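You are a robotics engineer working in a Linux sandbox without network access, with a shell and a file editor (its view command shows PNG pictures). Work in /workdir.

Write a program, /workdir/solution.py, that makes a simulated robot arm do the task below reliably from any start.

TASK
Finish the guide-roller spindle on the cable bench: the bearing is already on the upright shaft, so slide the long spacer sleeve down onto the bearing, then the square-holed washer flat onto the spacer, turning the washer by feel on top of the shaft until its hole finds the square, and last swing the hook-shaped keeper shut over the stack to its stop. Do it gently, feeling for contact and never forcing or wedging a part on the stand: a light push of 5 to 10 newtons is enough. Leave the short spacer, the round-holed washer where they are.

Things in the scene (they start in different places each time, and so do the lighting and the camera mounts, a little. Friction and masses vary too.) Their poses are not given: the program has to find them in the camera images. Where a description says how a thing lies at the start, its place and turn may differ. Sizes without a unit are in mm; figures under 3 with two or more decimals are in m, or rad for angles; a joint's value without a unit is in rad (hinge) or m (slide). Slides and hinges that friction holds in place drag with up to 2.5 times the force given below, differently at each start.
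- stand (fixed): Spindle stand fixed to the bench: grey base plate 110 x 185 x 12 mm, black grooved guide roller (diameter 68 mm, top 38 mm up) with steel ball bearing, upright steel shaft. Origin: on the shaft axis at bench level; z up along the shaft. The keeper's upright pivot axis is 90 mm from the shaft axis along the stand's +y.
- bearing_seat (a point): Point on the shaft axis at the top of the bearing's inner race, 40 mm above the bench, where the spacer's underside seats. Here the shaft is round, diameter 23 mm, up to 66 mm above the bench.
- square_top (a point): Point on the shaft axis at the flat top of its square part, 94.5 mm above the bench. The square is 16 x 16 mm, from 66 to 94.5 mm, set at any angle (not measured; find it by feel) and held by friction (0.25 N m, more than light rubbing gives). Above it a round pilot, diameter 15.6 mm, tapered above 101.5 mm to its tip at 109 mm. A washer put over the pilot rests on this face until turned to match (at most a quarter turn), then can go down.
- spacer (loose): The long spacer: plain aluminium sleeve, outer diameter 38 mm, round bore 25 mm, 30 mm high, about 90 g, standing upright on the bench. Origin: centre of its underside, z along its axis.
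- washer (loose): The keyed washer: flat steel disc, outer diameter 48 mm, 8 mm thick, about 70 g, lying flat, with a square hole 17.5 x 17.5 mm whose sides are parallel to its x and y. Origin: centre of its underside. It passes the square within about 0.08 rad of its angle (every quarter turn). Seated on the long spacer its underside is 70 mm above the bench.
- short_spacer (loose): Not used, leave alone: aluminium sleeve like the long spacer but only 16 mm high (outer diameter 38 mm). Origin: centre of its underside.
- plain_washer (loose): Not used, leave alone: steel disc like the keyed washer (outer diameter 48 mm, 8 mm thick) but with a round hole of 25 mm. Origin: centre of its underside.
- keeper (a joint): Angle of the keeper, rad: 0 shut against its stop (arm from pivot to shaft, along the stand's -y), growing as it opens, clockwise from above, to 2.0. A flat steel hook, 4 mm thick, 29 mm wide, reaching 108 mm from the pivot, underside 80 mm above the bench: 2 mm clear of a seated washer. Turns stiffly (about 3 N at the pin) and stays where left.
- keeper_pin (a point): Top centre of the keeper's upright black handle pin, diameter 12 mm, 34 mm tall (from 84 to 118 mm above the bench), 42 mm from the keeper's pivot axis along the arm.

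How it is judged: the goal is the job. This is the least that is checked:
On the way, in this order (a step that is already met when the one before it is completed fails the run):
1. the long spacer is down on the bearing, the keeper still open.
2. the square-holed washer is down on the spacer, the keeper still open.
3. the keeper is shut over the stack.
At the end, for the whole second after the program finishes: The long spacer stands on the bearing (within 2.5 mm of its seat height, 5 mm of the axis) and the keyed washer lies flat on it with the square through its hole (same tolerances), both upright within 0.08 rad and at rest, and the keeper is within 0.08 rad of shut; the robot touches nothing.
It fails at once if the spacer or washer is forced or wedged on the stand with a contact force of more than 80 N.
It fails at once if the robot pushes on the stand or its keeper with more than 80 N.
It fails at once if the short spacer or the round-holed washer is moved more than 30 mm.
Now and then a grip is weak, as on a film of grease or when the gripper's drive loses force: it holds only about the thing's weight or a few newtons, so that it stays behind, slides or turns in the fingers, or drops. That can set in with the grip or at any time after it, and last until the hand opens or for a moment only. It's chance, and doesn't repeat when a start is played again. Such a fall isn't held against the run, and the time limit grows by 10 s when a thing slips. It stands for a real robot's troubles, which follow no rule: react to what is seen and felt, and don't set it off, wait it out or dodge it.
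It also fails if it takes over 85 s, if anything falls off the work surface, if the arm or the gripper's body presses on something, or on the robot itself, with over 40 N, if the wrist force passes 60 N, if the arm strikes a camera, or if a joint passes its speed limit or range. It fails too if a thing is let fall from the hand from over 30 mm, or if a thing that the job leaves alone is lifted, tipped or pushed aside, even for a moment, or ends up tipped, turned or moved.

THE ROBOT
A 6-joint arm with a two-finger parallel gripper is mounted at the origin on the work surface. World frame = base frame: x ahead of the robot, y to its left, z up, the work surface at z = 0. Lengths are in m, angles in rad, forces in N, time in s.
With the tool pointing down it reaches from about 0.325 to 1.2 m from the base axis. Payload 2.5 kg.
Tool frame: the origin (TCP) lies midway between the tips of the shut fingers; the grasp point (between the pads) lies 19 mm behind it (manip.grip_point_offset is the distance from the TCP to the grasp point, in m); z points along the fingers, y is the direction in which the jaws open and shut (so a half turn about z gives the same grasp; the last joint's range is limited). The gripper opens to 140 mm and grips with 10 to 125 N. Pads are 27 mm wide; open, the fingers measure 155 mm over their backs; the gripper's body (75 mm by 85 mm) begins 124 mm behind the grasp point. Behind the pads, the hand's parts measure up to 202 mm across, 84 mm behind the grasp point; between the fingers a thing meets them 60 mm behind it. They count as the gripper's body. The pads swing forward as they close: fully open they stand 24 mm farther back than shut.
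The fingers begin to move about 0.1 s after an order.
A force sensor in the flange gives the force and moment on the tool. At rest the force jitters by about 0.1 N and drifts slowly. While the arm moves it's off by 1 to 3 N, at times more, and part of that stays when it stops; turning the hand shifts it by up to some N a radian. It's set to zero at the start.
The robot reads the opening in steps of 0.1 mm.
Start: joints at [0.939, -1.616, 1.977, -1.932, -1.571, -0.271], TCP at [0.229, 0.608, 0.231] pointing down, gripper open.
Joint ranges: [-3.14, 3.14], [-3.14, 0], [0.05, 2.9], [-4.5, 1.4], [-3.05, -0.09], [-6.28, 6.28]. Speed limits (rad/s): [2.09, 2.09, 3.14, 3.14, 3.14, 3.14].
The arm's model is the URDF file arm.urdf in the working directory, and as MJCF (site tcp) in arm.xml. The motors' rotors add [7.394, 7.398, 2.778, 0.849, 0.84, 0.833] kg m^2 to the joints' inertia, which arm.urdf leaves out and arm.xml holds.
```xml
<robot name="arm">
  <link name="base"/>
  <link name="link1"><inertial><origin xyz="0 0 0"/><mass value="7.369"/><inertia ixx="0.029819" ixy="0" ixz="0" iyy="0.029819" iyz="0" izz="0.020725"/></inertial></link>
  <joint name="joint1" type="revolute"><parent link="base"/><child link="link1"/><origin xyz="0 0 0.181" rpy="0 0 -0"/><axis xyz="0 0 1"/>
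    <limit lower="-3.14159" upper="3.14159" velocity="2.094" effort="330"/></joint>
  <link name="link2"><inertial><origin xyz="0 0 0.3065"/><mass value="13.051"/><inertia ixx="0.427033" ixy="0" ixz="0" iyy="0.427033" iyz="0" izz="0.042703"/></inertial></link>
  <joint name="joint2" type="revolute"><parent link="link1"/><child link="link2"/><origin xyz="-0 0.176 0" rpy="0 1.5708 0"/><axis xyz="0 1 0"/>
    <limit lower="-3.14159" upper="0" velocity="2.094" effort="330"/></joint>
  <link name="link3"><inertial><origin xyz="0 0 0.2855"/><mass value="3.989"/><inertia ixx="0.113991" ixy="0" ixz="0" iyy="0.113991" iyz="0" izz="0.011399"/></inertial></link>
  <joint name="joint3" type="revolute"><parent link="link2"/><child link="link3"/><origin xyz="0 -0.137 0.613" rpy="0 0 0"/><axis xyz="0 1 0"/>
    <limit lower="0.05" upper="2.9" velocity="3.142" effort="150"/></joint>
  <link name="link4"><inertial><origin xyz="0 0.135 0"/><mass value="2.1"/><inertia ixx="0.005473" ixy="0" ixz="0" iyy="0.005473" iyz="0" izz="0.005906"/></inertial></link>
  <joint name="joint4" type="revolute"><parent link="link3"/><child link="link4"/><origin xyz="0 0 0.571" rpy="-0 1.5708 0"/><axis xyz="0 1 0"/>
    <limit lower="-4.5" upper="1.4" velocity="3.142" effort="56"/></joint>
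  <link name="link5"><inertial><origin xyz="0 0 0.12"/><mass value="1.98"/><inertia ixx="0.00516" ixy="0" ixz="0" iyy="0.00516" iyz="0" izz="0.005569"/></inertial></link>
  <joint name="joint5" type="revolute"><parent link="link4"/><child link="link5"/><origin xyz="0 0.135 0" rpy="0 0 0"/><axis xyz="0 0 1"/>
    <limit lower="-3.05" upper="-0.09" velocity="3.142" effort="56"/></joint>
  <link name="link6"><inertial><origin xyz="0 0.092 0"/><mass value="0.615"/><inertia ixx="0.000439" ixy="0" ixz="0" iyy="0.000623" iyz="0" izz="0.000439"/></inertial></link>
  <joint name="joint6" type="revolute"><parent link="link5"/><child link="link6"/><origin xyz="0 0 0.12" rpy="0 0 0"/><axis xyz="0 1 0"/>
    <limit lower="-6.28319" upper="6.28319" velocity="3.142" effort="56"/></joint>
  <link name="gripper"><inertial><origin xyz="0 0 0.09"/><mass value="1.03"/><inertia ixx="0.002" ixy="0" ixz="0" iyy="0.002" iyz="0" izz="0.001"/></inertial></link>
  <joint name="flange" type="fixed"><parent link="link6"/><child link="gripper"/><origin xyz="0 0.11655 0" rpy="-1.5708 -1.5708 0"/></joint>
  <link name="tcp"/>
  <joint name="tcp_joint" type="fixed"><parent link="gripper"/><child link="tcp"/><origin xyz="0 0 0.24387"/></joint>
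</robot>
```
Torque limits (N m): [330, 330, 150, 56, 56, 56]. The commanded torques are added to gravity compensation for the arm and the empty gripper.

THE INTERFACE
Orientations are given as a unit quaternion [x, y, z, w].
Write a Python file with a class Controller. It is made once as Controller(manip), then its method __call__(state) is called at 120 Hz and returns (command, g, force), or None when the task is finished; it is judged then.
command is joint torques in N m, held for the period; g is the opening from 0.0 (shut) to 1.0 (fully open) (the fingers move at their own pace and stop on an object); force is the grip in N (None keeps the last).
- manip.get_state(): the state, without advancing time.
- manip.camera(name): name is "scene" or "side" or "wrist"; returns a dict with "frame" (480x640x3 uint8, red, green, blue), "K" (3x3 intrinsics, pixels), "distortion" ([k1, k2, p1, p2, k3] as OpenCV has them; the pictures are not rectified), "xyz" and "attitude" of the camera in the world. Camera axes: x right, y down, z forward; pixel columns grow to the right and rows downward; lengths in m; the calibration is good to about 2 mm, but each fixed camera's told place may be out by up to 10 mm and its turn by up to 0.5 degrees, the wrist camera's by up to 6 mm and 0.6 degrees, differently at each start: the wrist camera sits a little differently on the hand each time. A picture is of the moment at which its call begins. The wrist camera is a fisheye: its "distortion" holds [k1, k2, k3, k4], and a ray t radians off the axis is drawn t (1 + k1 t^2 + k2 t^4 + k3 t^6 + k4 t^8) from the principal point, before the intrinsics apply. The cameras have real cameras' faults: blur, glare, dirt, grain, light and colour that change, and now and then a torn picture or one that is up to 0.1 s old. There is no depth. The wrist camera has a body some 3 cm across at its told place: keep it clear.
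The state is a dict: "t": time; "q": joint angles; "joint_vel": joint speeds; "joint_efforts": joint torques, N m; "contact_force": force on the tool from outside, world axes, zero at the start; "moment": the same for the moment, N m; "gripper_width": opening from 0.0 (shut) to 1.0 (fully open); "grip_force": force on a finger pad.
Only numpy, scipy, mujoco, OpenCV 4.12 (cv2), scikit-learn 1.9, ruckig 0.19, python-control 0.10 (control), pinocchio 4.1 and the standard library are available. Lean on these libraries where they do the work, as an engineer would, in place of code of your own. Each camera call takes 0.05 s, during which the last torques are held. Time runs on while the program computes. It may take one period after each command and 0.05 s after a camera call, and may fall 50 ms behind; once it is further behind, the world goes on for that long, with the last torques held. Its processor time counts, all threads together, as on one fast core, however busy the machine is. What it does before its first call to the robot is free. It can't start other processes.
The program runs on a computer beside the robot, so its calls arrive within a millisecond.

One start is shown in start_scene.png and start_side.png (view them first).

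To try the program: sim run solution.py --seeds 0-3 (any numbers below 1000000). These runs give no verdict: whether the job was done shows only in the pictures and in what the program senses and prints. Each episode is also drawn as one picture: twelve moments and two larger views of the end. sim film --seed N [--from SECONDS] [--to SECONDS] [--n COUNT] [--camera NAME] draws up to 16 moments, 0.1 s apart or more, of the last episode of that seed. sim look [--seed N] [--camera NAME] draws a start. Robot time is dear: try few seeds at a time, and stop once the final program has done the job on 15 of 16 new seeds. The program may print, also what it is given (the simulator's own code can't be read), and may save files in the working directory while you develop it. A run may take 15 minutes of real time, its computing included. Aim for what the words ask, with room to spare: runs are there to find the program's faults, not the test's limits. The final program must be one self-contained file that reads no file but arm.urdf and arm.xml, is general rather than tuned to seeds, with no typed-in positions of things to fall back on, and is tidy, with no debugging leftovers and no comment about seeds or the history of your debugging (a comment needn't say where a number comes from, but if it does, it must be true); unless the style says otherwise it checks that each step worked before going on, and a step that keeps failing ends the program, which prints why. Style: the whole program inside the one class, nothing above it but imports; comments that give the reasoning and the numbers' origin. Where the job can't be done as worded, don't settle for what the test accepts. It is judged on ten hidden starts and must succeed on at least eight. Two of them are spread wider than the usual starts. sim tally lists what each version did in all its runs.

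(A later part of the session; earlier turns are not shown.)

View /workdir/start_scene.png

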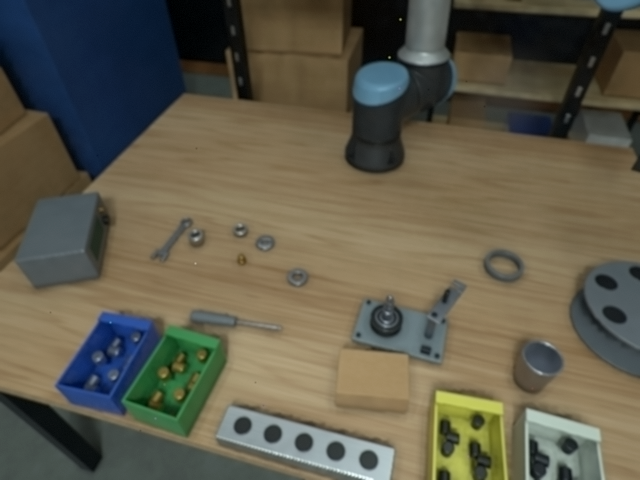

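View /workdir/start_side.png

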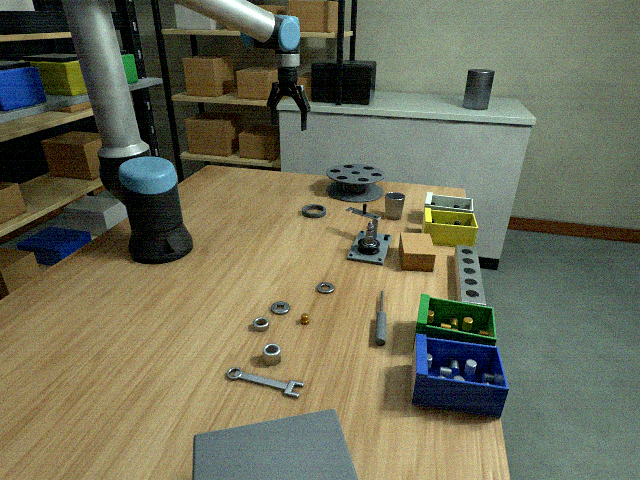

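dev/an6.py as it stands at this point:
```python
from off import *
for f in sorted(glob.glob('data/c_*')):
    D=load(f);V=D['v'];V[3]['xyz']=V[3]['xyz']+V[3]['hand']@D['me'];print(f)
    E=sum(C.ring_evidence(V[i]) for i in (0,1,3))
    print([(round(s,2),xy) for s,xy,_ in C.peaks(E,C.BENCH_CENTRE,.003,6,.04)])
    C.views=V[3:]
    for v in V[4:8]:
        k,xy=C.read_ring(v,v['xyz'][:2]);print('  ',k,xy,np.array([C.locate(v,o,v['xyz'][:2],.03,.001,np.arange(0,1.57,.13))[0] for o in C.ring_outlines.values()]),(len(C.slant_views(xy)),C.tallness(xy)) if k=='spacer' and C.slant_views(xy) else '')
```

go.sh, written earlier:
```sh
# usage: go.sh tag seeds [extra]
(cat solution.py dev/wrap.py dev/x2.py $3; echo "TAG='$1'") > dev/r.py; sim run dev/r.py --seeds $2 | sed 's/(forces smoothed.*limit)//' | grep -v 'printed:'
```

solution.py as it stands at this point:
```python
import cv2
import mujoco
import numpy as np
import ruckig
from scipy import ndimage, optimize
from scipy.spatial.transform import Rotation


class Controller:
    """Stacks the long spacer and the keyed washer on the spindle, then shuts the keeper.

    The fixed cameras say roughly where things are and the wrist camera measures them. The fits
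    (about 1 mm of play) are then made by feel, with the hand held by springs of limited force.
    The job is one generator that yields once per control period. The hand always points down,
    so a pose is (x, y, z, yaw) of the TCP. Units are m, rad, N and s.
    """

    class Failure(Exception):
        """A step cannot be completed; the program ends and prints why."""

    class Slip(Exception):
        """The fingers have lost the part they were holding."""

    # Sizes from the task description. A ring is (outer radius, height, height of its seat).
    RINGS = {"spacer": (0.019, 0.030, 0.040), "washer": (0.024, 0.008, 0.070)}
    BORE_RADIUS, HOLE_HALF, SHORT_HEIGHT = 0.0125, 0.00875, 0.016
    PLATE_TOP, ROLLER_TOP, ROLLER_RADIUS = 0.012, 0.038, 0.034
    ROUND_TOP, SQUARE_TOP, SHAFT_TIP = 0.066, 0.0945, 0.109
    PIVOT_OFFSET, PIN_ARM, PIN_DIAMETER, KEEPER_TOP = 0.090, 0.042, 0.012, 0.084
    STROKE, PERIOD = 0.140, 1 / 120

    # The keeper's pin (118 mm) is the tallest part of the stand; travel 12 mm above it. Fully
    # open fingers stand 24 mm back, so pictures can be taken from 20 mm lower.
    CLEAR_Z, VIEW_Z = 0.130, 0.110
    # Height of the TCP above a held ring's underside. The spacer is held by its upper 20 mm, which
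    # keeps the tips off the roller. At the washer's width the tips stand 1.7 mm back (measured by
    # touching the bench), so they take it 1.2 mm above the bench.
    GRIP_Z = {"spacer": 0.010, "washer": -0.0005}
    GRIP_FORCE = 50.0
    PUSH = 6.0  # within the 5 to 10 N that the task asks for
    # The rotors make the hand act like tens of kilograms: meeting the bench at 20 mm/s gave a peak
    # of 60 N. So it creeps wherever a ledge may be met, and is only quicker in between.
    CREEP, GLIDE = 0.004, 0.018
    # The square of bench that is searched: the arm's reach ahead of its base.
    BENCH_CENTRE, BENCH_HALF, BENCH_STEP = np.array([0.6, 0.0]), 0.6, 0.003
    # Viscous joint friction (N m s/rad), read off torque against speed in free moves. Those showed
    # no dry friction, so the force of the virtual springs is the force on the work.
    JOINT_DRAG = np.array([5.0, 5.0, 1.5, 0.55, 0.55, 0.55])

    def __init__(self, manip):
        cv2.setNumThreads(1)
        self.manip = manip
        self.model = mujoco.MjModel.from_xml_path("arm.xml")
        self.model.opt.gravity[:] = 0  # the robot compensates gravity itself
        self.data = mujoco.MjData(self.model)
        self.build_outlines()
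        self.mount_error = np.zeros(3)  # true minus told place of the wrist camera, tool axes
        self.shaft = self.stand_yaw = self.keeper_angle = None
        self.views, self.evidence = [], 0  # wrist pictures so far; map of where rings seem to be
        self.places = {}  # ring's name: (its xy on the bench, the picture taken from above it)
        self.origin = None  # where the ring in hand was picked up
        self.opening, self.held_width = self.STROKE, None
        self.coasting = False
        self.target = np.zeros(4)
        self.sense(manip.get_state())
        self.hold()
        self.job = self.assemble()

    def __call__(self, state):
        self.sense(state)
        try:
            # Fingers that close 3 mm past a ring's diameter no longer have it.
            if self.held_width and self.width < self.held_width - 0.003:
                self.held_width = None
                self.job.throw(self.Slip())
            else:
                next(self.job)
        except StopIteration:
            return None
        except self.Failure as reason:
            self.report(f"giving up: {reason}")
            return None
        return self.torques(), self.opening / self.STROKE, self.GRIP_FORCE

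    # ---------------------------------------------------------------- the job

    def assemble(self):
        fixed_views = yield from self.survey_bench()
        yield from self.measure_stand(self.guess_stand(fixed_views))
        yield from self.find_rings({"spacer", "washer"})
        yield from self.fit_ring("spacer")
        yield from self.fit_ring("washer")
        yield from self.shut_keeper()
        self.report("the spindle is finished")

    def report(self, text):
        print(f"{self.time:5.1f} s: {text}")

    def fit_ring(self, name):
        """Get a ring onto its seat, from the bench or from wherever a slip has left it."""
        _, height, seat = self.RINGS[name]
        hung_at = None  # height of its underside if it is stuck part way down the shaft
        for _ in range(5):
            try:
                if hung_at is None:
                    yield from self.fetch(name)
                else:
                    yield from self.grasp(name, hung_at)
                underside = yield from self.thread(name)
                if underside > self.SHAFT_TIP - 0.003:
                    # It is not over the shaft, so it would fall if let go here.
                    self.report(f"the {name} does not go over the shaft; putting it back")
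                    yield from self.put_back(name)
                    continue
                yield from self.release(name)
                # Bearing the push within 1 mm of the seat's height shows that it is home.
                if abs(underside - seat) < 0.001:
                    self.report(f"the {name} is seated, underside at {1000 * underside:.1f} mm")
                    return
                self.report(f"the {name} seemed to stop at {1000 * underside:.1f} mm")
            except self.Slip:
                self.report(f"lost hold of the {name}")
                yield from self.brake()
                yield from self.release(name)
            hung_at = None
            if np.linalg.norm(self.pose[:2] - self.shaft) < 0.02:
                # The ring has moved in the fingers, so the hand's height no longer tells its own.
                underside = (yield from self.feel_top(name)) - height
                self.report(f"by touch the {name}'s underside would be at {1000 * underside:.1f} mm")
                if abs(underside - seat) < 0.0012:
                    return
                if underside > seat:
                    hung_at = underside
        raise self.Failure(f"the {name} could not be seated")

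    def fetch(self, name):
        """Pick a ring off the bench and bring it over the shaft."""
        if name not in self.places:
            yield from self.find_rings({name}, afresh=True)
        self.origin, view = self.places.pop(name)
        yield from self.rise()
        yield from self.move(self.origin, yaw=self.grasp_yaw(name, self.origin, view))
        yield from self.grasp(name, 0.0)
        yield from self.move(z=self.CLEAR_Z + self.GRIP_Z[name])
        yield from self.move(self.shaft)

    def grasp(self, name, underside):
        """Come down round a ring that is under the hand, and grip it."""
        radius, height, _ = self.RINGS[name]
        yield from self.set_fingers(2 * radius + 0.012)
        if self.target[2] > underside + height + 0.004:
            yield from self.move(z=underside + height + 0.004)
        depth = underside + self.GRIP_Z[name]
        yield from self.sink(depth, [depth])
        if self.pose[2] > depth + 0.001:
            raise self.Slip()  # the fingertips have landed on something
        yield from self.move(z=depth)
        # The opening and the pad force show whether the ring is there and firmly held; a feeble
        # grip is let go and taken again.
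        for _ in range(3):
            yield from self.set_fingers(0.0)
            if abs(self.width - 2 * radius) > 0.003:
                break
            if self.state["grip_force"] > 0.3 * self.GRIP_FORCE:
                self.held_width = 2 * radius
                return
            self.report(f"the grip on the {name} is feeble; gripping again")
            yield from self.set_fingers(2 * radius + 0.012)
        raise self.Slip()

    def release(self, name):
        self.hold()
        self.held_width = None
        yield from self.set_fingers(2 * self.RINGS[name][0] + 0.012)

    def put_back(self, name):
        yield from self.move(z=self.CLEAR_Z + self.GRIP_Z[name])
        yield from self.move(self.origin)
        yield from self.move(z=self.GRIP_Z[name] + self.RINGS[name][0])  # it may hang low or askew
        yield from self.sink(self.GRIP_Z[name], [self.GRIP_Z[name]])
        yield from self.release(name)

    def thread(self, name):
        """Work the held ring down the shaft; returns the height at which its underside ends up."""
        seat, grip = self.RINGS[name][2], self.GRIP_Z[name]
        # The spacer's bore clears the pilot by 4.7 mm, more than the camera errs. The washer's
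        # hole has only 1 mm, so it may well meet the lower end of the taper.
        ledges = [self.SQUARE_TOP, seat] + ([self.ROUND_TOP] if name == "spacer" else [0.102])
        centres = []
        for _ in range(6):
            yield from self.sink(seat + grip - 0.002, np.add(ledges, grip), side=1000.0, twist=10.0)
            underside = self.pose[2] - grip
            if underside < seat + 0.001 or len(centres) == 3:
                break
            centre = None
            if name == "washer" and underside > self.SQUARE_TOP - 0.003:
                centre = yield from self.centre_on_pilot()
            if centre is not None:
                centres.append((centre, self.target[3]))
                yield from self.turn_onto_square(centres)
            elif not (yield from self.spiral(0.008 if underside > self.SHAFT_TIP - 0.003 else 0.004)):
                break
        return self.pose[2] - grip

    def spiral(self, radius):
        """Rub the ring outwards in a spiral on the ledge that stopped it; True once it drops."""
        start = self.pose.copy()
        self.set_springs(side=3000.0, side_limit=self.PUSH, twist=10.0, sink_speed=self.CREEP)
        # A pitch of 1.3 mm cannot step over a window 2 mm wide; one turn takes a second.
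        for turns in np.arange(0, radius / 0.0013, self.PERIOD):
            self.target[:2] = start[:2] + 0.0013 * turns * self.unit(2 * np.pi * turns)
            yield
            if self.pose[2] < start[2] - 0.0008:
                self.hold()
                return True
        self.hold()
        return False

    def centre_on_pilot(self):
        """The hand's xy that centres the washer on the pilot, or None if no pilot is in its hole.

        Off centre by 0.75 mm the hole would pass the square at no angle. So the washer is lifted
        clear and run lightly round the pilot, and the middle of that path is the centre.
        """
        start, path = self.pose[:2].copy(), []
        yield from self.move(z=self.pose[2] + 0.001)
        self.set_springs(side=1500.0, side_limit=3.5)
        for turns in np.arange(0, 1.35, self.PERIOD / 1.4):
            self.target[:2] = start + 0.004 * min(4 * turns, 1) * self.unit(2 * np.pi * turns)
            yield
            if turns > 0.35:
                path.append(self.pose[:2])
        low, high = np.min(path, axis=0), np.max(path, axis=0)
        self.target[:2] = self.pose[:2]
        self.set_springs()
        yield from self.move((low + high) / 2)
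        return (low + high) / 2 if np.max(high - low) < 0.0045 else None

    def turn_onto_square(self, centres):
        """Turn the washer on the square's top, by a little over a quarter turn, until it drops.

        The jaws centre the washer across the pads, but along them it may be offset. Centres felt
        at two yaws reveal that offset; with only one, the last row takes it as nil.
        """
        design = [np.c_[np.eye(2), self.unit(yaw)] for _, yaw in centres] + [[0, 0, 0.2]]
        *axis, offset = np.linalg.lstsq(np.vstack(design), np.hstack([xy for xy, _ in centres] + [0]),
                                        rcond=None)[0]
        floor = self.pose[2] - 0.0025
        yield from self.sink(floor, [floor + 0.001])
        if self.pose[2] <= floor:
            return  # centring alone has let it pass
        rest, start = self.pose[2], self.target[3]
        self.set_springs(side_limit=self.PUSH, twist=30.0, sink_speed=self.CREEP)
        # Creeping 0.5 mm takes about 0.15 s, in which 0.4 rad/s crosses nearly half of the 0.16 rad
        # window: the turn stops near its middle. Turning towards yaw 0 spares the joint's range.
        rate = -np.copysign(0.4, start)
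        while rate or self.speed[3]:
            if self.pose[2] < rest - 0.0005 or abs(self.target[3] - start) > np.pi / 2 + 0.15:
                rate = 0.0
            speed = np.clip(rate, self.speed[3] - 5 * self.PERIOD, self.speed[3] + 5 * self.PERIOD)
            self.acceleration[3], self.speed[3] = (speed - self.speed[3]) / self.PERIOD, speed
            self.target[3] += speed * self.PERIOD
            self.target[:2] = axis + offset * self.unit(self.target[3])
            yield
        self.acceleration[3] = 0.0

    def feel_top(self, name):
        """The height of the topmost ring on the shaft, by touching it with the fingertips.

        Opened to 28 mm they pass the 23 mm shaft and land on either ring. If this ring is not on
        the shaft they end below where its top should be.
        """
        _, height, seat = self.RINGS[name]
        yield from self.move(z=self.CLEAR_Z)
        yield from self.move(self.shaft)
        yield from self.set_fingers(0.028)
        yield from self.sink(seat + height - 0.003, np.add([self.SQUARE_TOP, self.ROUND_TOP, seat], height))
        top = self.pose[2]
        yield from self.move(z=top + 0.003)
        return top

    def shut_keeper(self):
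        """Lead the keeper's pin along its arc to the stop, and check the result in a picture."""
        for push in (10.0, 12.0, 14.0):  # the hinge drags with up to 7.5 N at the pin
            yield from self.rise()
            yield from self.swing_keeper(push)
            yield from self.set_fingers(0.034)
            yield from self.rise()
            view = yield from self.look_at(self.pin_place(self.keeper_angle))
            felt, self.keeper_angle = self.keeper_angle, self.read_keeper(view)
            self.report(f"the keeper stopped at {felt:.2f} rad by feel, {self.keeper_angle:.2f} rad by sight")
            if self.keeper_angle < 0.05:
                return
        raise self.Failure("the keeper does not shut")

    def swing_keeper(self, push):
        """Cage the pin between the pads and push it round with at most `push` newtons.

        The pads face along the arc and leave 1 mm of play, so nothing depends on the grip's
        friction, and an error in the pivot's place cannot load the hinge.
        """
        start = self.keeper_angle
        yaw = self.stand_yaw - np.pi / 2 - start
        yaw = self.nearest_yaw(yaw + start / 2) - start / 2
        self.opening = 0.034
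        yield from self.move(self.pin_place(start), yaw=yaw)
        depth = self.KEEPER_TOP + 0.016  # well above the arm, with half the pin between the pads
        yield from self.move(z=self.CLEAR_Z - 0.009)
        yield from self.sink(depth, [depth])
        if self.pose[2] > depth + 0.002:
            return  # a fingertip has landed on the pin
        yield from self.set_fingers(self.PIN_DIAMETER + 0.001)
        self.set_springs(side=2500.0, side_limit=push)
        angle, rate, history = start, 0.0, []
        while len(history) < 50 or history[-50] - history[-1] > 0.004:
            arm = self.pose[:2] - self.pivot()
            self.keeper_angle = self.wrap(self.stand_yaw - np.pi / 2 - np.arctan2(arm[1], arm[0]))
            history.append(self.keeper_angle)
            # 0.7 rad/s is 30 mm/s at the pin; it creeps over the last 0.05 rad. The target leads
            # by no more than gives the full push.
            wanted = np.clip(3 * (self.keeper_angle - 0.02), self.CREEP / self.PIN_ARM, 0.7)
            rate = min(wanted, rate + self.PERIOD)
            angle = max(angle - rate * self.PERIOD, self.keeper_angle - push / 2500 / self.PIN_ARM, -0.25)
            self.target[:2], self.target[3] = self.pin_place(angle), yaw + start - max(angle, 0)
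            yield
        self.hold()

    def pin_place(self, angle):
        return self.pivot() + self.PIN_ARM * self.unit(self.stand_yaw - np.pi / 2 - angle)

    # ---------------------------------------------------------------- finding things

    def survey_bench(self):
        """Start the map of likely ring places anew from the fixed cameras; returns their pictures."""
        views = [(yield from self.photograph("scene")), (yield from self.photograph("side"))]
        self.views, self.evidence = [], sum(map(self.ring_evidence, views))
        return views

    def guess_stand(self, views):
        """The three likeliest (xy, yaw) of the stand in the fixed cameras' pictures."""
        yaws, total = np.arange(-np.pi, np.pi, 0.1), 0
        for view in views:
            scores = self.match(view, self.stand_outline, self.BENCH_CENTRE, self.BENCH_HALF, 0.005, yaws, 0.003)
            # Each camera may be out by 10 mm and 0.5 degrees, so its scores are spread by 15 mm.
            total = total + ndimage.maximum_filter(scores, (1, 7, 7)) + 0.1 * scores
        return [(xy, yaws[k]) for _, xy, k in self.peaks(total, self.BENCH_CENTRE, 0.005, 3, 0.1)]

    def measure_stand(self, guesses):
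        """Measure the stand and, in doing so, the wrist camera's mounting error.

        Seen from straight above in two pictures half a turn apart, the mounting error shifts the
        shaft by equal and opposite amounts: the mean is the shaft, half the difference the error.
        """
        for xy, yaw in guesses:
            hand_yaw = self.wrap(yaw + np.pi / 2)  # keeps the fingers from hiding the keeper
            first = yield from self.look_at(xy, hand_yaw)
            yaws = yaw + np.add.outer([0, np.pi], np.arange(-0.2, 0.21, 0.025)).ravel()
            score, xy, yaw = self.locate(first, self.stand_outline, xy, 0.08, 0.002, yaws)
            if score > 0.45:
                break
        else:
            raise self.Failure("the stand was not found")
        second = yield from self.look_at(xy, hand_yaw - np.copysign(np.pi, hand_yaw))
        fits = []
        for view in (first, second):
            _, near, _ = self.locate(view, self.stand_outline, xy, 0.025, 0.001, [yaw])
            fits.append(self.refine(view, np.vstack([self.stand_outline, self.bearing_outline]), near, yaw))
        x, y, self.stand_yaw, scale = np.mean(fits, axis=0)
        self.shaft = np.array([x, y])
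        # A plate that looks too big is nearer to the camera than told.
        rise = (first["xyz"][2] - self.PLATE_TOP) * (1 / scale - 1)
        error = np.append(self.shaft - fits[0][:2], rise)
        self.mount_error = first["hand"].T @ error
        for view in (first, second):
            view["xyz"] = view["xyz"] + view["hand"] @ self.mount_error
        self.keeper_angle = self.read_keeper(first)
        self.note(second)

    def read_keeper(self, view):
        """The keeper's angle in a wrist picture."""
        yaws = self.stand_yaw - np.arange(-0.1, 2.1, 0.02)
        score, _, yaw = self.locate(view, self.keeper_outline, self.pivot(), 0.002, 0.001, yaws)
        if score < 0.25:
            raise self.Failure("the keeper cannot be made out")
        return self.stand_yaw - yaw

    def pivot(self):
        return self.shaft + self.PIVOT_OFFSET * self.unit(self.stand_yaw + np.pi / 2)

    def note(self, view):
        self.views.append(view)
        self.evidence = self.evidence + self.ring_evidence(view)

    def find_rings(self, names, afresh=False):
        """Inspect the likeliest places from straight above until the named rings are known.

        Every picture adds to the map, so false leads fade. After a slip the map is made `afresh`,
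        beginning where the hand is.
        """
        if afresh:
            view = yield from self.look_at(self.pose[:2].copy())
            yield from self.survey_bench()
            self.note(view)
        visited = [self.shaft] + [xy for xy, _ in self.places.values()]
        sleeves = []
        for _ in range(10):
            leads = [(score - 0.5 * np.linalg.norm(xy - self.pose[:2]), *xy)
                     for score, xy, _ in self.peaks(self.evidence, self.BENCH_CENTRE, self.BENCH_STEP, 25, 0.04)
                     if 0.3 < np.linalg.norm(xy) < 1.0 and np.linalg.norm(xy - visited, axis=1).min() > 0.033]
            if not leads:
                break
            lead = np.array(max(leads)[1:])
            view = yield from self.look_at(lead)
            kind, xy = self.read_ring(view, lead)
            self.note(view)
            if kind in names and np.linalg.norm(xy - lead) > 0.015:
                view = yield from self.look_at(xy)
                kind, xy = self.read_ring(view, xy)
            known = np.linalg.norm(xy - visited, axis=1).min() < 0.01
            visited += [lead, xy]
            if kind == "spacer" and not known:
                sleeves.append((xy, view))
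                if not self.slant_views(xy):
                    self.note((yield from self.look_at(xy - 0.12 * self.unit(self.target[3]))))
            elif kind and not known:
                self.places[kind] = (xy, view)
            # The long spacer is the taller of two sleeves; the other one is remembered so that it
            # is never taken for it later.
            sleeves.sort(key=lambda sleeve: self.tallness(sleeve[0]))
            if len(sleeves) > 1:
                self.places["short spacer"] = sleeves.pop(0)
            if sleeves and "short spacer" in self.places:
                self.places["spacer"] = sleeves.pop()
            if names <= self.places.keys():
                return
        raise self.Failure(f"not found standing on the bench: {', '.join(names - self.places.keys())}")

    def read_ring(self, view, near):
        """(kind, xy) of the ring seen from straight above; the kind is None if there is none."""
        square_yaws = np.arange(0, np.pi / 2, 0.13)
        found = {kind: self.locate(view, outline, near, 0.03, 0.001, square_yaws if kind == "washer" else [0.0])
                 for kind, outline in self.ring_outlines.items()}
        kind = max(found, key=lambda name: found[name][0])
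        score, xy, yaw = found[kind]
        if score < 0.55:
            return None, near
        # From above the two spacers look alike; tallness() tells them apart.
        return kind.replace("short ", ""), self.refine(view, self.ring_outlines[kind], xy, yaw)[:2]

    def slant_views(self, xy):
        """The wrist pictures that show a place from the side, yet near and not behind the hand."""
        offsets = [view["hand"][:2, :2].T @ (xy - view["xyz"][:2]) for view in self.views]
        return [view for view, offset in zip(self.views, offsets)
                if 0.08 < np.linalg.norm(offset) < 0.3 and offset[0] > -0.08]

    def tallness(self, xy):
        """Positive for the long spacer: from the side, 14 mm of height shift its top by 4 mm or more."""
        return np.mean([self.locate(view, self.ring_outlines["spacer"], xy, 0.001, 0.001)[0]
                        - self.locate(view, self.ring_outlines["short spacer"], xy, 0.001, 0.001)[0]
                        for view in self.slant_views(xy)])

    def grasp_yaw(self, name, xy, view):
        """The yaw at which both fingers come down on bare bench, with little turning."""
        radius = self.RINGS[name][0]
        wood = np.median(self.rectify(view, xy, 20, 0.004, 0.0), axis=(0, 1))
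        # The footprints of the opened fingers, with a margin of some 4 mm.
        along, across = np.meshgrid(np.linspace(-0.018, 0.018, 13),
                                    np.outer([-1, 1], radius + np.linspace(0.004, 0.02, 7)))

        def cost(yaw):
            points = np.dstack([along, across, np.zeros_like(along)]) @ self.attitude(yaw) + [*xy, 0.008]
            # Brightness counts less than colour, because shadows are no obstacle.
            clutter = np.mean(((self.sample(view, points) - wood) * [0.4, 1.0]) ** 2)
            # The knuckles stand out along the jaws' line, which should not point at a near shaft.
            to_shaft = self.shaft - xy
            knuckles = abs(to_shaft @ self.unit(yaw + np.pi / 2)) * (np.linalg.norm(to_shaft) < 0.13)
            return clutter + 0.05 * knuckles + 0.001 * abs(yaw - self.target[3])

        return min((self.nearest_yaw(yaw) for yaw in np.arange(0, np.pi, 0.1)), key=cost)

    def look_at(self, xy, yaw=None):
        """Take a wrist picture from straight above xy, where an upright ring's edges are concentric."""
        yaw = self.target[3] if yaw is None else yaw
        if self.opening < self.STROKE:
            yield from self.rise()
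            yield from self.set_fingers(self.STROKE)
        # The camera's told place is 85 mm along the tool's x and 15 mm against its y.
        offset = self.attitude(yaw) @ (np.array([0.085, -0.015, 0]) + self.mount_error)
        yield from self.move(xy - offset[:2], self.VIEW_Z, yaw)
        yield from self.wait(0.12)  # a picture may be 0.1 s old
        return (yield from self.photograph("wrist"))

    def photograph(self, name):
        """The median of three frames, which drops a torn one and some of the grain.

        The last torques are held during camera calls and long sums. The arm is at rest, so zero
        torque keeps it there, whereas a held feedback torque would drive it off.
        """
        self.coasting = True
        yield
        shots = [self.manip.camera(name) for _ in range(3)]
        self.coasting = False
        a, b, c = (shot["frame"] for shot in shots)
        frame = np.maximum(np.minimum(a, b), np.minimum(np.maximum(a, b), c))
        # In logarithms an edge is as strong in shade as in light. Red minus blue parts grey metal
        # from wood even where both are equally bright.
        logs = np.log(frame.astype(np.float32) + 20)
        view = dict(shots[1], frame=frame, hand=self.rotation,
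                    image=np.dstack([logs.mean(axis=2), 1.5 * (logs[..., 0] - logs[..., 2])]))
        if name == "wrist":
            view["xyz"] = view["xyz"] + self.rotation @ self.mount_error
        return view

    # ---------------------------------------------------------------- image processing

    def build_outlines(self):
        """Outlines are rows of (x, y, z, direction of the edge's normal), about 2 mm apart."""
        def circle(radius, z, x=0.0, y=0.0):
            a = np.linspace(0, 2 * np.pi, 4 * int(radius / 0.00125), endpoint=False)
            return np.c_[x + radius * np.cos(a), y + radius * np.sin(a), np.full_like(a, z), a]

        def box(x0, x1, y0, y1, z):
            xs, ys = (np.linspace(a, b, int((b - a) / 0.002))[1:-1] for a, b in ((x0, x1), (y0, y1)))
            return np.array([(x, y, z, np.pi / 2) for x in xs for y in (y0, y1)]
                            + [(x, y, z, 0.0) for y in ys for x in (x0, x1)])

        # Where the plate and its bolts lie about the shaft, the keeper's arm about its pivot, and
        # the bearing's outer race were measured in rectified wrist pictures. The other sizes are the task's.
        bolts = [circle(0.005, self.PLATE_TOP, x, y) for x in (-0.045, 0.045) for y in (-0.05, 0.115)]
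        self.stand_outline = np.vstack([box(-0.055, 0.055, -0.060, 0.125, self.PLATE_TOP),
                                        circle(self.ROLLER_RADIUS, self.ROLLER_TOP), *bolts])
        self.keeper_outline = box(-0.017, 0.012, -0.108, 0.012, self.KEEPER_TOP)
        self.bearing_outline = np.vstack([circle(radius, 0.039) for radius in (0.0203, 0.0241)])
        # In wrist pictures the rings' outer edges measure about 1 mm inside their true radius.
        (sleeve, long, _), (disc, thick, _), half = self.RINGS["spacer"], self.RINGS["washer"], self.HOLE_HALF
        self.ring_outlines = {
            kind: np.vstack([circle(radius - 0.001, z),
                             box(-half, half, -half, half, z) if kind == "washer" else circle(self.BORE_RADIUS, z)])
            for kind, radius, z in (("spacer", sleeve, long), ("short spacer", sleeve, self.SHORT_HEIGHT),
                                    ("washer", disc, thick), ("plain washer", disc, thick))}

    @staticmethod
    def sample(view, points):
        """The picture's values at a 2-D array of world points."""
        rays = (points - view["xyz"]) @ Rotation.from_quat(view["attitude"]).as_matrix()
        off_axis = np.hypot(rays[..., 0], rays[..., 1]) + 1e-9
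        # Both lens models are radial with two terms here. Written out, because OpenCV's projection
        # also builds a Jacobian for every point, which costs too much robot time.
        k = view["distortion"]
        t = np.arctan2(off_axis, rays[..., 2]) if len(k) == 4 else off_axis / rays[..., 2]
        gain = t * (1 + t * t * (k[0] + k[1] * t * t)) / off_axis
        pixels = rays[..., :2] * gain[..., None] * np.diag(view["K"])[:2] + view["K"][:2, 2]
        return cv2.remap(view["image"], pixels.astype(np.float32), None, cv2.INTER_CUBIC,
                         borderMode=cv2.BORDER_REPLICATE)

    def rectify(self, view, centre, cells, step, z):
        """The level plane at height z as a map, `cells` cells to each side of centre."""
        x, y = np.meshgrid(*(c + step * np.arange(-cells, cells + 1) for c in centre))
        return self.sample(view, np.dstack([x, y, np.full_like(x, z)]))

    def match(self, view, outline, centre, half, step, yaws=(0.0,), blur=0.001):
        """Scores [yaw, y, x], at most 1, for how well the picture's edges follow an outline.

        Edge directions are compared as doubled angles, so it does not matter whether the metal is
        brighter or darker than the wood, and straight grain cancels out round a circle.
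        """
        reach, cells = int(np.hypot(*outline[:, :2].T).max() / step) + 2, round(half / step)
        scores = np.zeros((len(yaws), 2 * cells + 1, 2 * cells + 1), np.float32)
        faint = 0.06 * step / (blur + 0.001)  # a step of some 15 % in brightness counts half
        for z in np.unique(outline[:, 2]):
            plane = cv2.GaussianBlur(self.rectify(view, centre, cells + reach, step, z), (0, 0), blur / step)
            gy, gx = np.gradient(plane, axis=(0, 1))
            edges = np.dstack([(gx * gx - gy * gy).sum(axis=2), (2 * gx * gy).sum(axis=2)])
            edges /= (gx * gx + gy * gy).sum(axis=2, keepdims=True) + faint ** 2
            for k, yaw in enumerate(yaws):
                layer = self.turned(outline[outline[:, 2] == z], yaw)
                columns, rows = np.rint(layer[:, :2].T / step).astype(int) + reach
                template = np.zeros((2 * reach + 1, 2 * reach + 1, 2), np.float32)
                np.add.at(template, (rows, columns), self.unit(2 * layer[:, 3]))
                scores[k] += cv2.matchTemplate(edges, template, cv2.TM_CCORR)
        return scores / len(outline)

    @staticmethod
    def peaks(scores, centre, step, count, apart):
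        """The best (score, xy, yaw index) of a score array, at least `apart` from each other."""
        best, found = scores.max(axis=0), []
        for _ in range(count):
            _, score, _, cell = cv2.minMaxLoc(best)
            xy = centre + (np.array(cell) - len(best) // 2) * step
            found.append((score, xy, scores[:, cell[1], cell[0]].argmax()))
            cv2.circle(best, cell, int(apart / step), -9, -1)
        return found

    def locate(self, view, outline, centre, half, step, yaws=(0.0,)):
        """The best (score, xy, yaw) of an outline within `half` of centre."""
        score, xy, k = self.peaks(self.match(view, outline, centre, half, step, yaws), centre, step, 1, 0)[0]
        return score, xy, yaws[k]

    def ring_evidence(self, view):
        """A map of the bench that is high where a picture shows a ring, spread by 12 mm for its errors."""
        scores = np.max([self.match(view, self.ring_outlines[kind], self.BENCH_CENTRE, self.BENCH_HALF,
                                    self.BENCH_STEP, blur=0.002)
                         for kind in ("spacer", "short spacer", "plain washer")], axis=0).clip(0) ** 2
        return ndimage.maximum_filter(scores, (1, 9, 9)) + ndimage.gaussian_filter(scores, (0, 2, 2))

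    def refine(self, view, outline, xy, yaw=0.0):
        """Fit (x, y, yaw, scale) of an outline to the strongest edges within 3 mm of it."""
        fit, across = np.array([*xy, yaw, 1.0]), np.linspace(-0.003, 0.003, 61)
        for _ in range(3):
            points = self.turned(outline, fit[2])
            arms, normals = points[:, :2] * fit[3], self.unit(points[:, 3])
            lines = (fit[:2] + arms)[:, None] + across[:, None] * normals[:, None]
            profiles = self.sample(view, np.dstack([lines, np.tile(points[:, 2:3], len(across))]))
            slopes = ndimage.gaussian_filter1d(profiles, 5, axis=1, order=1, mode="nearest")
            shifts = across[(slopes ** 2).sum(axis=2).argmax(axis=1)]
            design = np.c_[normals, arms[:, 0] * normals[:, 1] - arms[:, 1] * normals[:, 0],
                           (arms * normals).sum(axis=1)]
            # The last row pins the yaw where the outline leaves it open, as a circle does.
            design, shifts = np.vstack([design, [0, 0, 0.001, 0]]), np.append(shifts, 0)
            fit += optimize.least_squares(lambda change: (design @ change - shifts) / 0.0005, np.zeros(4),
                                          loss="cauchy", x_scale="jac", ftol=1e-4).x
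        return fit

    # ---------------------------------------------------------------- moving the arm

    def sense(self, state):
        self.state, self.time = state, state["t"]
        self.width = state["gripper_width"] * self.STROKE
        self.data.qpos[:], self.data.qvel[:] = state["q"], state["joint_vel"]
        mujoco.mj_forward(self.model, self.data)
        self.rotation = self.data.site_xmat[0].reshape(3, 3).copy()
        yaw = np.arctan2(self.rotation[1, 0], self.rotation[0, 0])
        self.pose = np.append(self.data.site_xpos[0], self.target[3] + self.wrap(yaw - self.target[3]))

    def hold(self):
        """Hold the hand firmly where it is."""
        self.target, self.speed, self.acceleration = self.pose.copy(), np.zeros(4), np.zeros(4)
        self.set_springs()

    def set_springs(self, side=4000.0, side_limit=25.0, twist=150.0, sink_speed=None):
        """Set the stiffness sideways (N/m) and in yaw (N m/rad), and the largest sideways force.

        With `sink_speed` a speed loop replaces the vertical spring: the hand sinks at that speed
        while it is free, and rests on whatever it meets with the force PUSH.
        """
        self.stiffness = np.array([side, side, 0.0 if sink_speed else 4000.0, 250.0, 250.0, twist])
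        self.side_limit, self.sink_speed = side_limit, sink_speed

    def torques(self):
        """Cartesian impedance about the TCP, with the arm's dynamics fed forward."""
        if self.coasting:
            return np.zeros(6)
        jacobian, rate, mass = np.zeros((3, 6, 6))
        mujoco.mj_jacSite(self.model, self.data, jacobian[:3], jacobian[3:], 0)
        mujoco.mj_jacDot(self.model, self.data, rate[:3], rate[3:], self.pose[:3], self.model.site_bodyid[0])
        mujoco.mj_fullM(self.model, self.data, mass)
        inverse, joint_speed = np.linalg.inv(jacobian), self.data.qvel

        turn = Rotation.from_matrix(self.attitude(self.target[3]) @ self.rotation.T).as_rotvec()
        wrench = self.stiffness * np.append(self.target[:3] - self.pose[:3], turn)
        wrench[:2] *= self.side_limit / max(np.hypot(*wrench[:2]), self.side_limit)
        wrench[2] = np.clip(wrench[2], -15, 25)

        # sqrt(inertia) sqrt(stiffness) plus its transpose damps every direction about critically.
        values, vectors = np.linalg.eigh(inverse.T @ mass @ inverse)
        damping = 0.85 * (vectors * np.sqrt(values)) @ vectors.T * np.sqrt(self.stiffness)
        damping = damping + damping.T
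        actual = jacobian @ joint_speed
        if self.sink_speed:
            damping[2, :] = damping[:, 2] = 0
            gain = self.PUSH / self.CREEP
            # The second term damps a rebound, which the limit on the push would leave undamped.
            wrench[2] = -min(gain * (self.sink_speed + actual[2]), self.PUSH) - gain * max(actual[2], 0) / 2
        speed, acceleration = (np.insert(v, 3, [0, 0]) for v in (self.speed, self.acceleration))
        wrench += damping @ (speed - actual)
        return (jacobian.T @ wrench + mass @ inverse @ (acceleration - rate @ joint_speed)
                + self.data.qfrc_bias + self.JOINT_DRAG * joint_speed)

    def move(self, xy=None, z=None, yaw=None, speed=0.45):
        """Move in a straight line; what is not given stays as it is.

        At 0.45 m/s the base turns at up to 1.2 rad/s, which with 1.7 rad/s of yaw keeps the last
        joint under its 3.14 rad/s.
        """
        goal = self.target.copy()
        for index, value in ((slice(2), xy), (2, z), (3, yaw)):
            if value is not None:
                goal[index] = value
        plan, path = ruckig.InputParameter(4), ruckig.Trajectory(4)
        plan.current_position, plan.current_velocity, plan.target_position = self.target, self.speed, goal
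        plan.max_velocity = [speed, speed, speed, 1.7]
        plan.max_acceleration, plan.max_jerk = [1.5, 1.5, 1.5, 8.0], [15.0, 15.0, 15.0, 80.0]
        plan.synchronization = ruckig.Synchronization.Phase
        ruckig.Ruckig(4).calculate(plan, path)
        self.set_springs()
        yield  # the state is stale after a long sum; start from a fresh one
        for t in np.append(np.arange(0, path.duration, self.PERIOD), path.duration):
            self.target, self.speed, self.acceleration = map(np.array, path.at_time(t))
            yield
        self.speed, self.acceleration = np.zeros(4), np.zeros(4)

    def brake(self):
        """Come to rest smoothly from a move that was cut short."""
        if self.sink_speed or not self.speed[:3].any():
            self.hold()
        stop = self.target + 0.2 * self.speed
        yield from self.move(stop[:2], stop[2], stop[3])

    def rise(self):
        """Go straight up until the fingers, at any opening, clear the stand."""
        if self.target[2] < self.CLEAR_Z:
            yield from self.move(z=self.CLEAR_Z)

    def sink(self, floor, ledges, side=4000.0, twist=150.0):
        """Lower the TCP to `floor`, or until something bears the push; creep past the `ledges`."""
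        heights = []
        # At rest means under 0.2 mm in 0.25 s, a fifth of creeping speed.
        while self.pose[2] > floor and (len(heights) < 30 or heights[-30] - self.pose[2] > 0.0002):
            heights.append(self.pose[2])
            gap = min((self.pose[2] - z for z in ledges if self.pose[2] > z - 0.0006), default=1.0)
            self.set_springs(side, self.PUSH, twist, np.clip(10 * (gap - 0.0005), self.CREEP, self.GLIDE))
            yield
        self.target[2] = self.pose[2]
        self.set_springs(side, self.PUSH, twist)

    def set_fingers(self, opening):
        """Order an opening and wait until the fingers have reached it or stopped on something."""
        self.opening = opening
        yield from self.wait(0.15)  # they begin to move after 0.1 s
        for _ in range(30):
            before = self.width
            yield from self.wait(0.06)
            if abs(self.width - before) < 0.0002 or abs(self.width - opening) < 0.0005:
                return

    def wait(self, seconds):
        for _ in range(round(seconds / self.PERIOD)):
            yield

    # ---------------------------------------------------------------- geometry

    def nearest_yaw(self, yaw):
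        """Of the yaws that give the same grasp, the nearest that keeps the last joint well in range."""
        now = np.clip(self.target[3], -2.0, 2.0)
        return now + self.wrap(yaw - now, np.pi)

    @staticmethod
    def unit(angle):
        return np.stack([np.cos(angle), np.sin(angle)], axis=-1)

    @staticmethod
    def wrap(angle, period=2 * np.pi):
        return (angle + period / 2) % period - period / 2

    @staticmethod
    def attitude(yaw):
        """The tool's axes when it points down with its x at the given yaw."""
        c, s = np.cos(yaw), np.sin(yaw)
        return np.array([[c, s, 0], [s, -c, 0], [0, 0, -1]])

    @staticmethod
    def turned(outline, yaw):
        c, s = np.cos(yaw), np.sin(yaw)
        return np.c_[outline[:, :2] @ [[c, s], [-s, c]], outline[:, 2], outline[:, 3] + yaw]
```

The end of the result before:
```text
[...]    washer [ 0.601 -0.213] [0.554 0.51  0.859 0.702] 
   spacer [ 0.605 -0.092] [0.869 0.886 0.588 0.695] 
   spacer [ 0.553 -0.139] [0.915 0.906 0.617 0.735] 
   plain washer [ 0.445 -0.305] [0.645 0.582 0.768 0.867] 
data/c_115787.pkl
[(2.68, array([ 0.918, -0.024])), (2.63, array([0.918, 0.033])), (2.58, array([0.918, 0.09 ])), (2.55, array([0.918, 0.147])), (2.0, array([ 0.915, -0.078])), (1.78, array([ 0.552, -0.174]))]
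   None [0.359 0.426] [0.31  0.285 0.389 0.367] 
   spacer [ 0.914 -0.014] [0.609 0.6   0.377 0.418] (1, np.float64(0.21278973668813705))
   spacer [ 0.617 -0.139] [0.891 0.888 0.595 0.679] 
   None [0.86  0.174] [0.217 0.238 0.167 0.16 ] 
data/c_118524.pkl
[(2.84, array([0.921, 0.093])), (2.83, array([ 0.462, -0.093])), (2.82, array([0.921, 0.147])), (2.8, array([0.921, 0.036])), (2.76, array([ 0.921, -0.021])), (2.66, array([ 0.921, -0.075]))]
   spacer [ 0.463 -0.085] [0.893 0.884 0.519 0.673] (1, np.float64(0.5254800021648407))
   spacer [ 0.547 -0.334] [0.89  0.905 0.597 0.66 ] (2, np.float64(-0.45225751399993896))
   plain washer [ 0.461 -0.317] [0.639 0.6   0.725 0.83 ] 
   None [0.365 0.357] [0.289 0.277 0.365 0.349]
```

```bash
cd /workdir; head -8 dev/ed1.py > dev/edlib.py; cat dev/edlib.py - > dev/ed2.py <<'E'
between('        scores = np.max([self.match(view, self.ring_outlines','        return ndimage.maximum_filter(scores, (1, 9','''        centre, half, step = self.BENCH_CENTRE, self.BENCH_HALF, self.BENCH_STEP
        scores = np.max([self.match(view, self.ring_outlines[kind], centre, half, step, blur=0.002)
                         for kind in ("spacer", "short spacer", "plain washer")], axis=0).clip(0) ** 2
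        # Sockets and the like are round too, but have no wood about them. Wood fills most of the
        # map and is warm in colour, unless it is overexposed.
        light, warmth = self.rectify(view, centre, round(half / step), step, 0.0).transpose(2, 0, 1)
        wood = (warmth > 0.5 * np.percentile(warmth, 70)) | (light > np.log(255))
        span = np.arange(-0.051, 0.052, step)
        collar = (abs(np.hypot(*np.meshgrid(span, span)) - 0.038) < 0.008).astype(np.float32)
        scores *= np.clip(cv2.filter2D(wood.astype(np.float32), -1, collar / collar.sum()) / 0.7, 0.3, 1)
''')
rep('        sleeves = []\n','')
between('            known = np.linalg','            if names <=','''            visited += [lead, xy]
            if kind == "spacer" and kind in names:
                if not self.slant_views(xy) or abs(self.tallness(xy)) < 0.15:
                    self.note((yield from self.look_at(xy - 0.13 * self.unit(self.target[3]))))
                if self.tallness(xy) < 0:
                    kind = "short spacer"
            if kind:
                self.places.setdefault(kind, (xy, view))
''')
rep('''        score, xy, yaw = found[kind]
        if score < 0.55:
            return None, near
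''','''        score, xy, yaw = found[kind]
        # The hole must match by itself too. True holes scored over 0.8, wrong shapes under 0.6.
        if score < 0.55 or self.locate(view, self.holes[kind], xy, 0.001, 0.0005, [yaw])[0] < 0.6:
            return None, near
''')
between('        self.ring_outlines = {','    @staticmethod\n    def sample','''        self.holes, self.ring_outlines = {}, {}
        for kind, radius, z in (("spacer", sleeve, long), ("short spacer", sleeve, self.SHORT_HEIGHT),
                                ("washer", disc, thick), ("plain washer", disc, thick)):
            self.holes[kind] = box(-half, half, -half, half, z) if kind == "washer" else circle(self.BORE_RADIUS, z)
            self.ring_outlines[kind] = np.vstack([circle(radius - 0.001, z), self.holes[kind]])

''')
open('solution.py','w').write(s)
E
python dev/ed2.py; python dev/an6.py | cut -c1-220; bash dev/go.sh d 6-7
```

```text
data/c_114281.pkl
[(1.91, array([ 0.384, -0.201])), (1.81, array([ 0.6 , -0.12])), (1.78, array([ 0.606, -0.228])), (1.75, array([ 0.42 , -0.279])), (1.58, array([0.918, 0.093])), (1.56, array([0.918, 0.15 ]))]
   spacer [ 0.388 -0.204] [0.927 0.913 0.64  0.754] (2, np.float64(0.22946326434612274))
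   spacer [ 0.422 -0.283] [0.889 0.899 0.598 0.709] (2, np.float64(-0.39142464101314545))
   washer [ 0.61  -0.232] [0.512 0.491 0.788 0.662] 
   None [0.797 0.327] [0.249 0.273 0.22  0.182] 
data/c_115224.pkl
[(2.89, array([ 0.615, -0.282])), (2.75, array([ 0.573, -0.219])), (2.6, array([ 0.555, -0.135])), (2.38, array([ 0.498, -0.267])), (1.25, array([ 0.924, -0.018])), (1.21, array([0.924, 0.042]))]
   washer [ 0.55  -0.139] [0.471 0.468 0.789 0.652] 
   plain washer [ 0.609 -0.285] [0.573 0.524 0.699 0.834] 
   spacer [ 0.571 -0.219] [0.907 0.887 0.488 0.636] (3, np.float64(0.32092248400052387))
   spacer [ 0.492 -0.273] [0.873 0.894 0.482 0.581] (3, np.float64(-0.32092610994974774))
data/c_115416.pkl
[(2.4, array([ 0.609, -0.093])), (2.31, array([ 0.555, -0.141])), (2.13, array([ 0.606, -0.213])), (1.83, array([ 0.45 , -0.312])), (1.11, array([ 0.615, -0.132])), (1.02, array([0.924, 0.15 ]))]
   washer [ 0.601 -0.213] [0.554 0.51  0.859 0.702] 
   spacer [ 0.605 -0.092] [0.869 0.886 0.588 0.695] 
   spacer [ 0.553 -0.139] [0.915 0.906 0.617 0.735] 
   plain washer [ 0.445 -0.305] [0.645 0.582 0.768 0.867] 
data/c_115787.pkl
[(1.78, array([ 0.552, -0.174])), (1.66, array([ 0.615, -0.144])), (1.59, array([ 0.921, -0.024])), (1.53, array([0.921, 0.033])), (1.49, array([0.921, 0.09 ])), (1.48, array([0.921, 0.15 ]))]
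   None [0.359 0.426] [0.31  0.285 0.389 0.367] 
   None [ 0.92  -0.023] [0.609 0.6   0.377 0.418] 
   spacer [ 0.617 -0.139] [0.891 0.888 0.595 0.679] 
   None [0.86  0.174] [0.217 0.238 0.167 0.16 ] 
data/c_118524.pkl
[(2.83, array([ 0.462, -0.093])), (2.09, array([ 0.546, -0.342])), (1.9, array([ 0.921, -0.021])), (1.87, array([ 0.921, -0.078])), (1.82, array([ 0.462, -0.327])), (1.57, array([ 0.6  , -0.246]))]
   spacer [ 0.463 -0.085] [0.893 0.884 0.519 0.673] (1, np.float64(0.5254800021648407))
   spacer [ 0.547 -0.334] [0.89  0.905 0.597 0.66 ] (2, np.float64(-0.45225751399993896))
   plain washer [ 0.461 -0.317] [0.639 0.6   0.725 0.83 ] 
   None [0.365 0.357] [0.289 0.277 0.365 0.349] 
seed 6: ran (47.57 s, 4.44 s of it while the program computed)
  peaks : {'wrist_N': 7.41, 'joint_speed': 0.59}
      found t 11.3 5 {'plain washer': ([0.609, -0.285], ''), 'spacer': ([0.57, -0.219], 0.33), 'short spacer': ([0.492, -0.272], -0.31), 'washer': ([0.55, -0.139], '')}
     15.7 s: lost hold of the spacer
      found t 20.0 3 {'plain washer': ([0.609, -0.285], ''), 'short spacer': ([0.492, -0.272], -0.35), 'washer': ([0.55, -0.139], ''), 'spacer': ([0.57, -0.219], 0.26)}
     22.9 s: lost hold of the spacer
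      found t 27.1 3 {'plain washer': ([0.609, -0.285], ''), 'short spacer': ([0.492, -0.272], -0.34), 'washer': ([0.55, -0.139], ''), 'spacer': ([0.57, -0.219], 0.27)}
     30.0 s: lost hold of the spacer
      found t 34.3 3 {'plain washer': ([0.609, -0.285], ''), 'short spacer': ([0.492, -0.272], -0.28), 'washer': ([0.55, -0.139], ''), 'spacer': ([0.57, -0.219], 0.28)}
     37.3 s: lost hold of the spacer
      found t 41.6 3 {'plain washer': ([0.609, -0.285], ''), 'short spacer': ([0.492, -0.272], -0.28), 'washer': ([0.55, -0.139], ''), 'spacer': ([0.57, -0.219], 0.26)}
     46.0 s: lost hold of the spacer
     46.3 s: giving up: the spacer could not be seated
    id 115224 shaft [0.6301 0.0167] -0.08858135190941989 mount [ 0.0011 -0.0016  0.    ] keeper 1.7600000000000002
seed 7: ran (44.83 s, 4.37 s of it while the program computed)
  peaks : {'wrist_N': 7.3, 'joint_speed': 0.6}
      found t 11.3 5 {'plain washer': ([0.603, -0.125], ''), 'spacer': ([0.388, -0.204], 0.31), 'short spacer': ([0.422, -0.283], -0.42), 'washer': ([0.611, -0.232], '')}
     14.4 s: lost hold of the spacer
      found t 18.6 3 {'plain washer': ([0.603, -0.125], ''), 'short spacer': ([0.422, -0.283], -0.27), 'washer': ([0.611, -0.232], ''), 'spacer': ([0.388, -0.204], 0.22)}
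     21.6 s: lost hold of the spacer
      found t 25.9 3 {'plain washer': ([0.603, -0.125], ''), 'short spacer': ([0.422, -0.283], -0.27), 'washer': ([0.611, -0.232], ''), 'spacer': ([0.388, -0.204], 0.23)}
     28.8 s: lost hold of the spacer
      found t 33.1 3 {'plain washer': ([0.603, -0.125], ''), 'short spacer': ([0.422, -0.283], -0.25), 'washer': ([0.611, -0.232], ''), 'spacer': ([0.388, -0.204], 0.22)}
     36.1 s: lost hold of the spacer
      found t 40.3 3 {'plain washer': ([0.603, -0.125], ''), 'short spacer': ([0.422, -0.283], -0.27), 'washer': ([0.611, -0.232], ''), 'spacer': ([0.388, -0.204], 0.23)}
     43.3 s: lost hold of the spacer
     43.5 s: giving up: the spacer could not be seated
    id 114281 shaft [0.5276 0.3015] -0.2151284453637018 mount [ 0.0014  0.0013 -0.0022] keeper 1.8800000000000003
seed 6 drawn, picture: /workdir/pics/film_25_6.png
seed 7 drawn, picture: /workdir/pics/film_25_7.png
2 run
```

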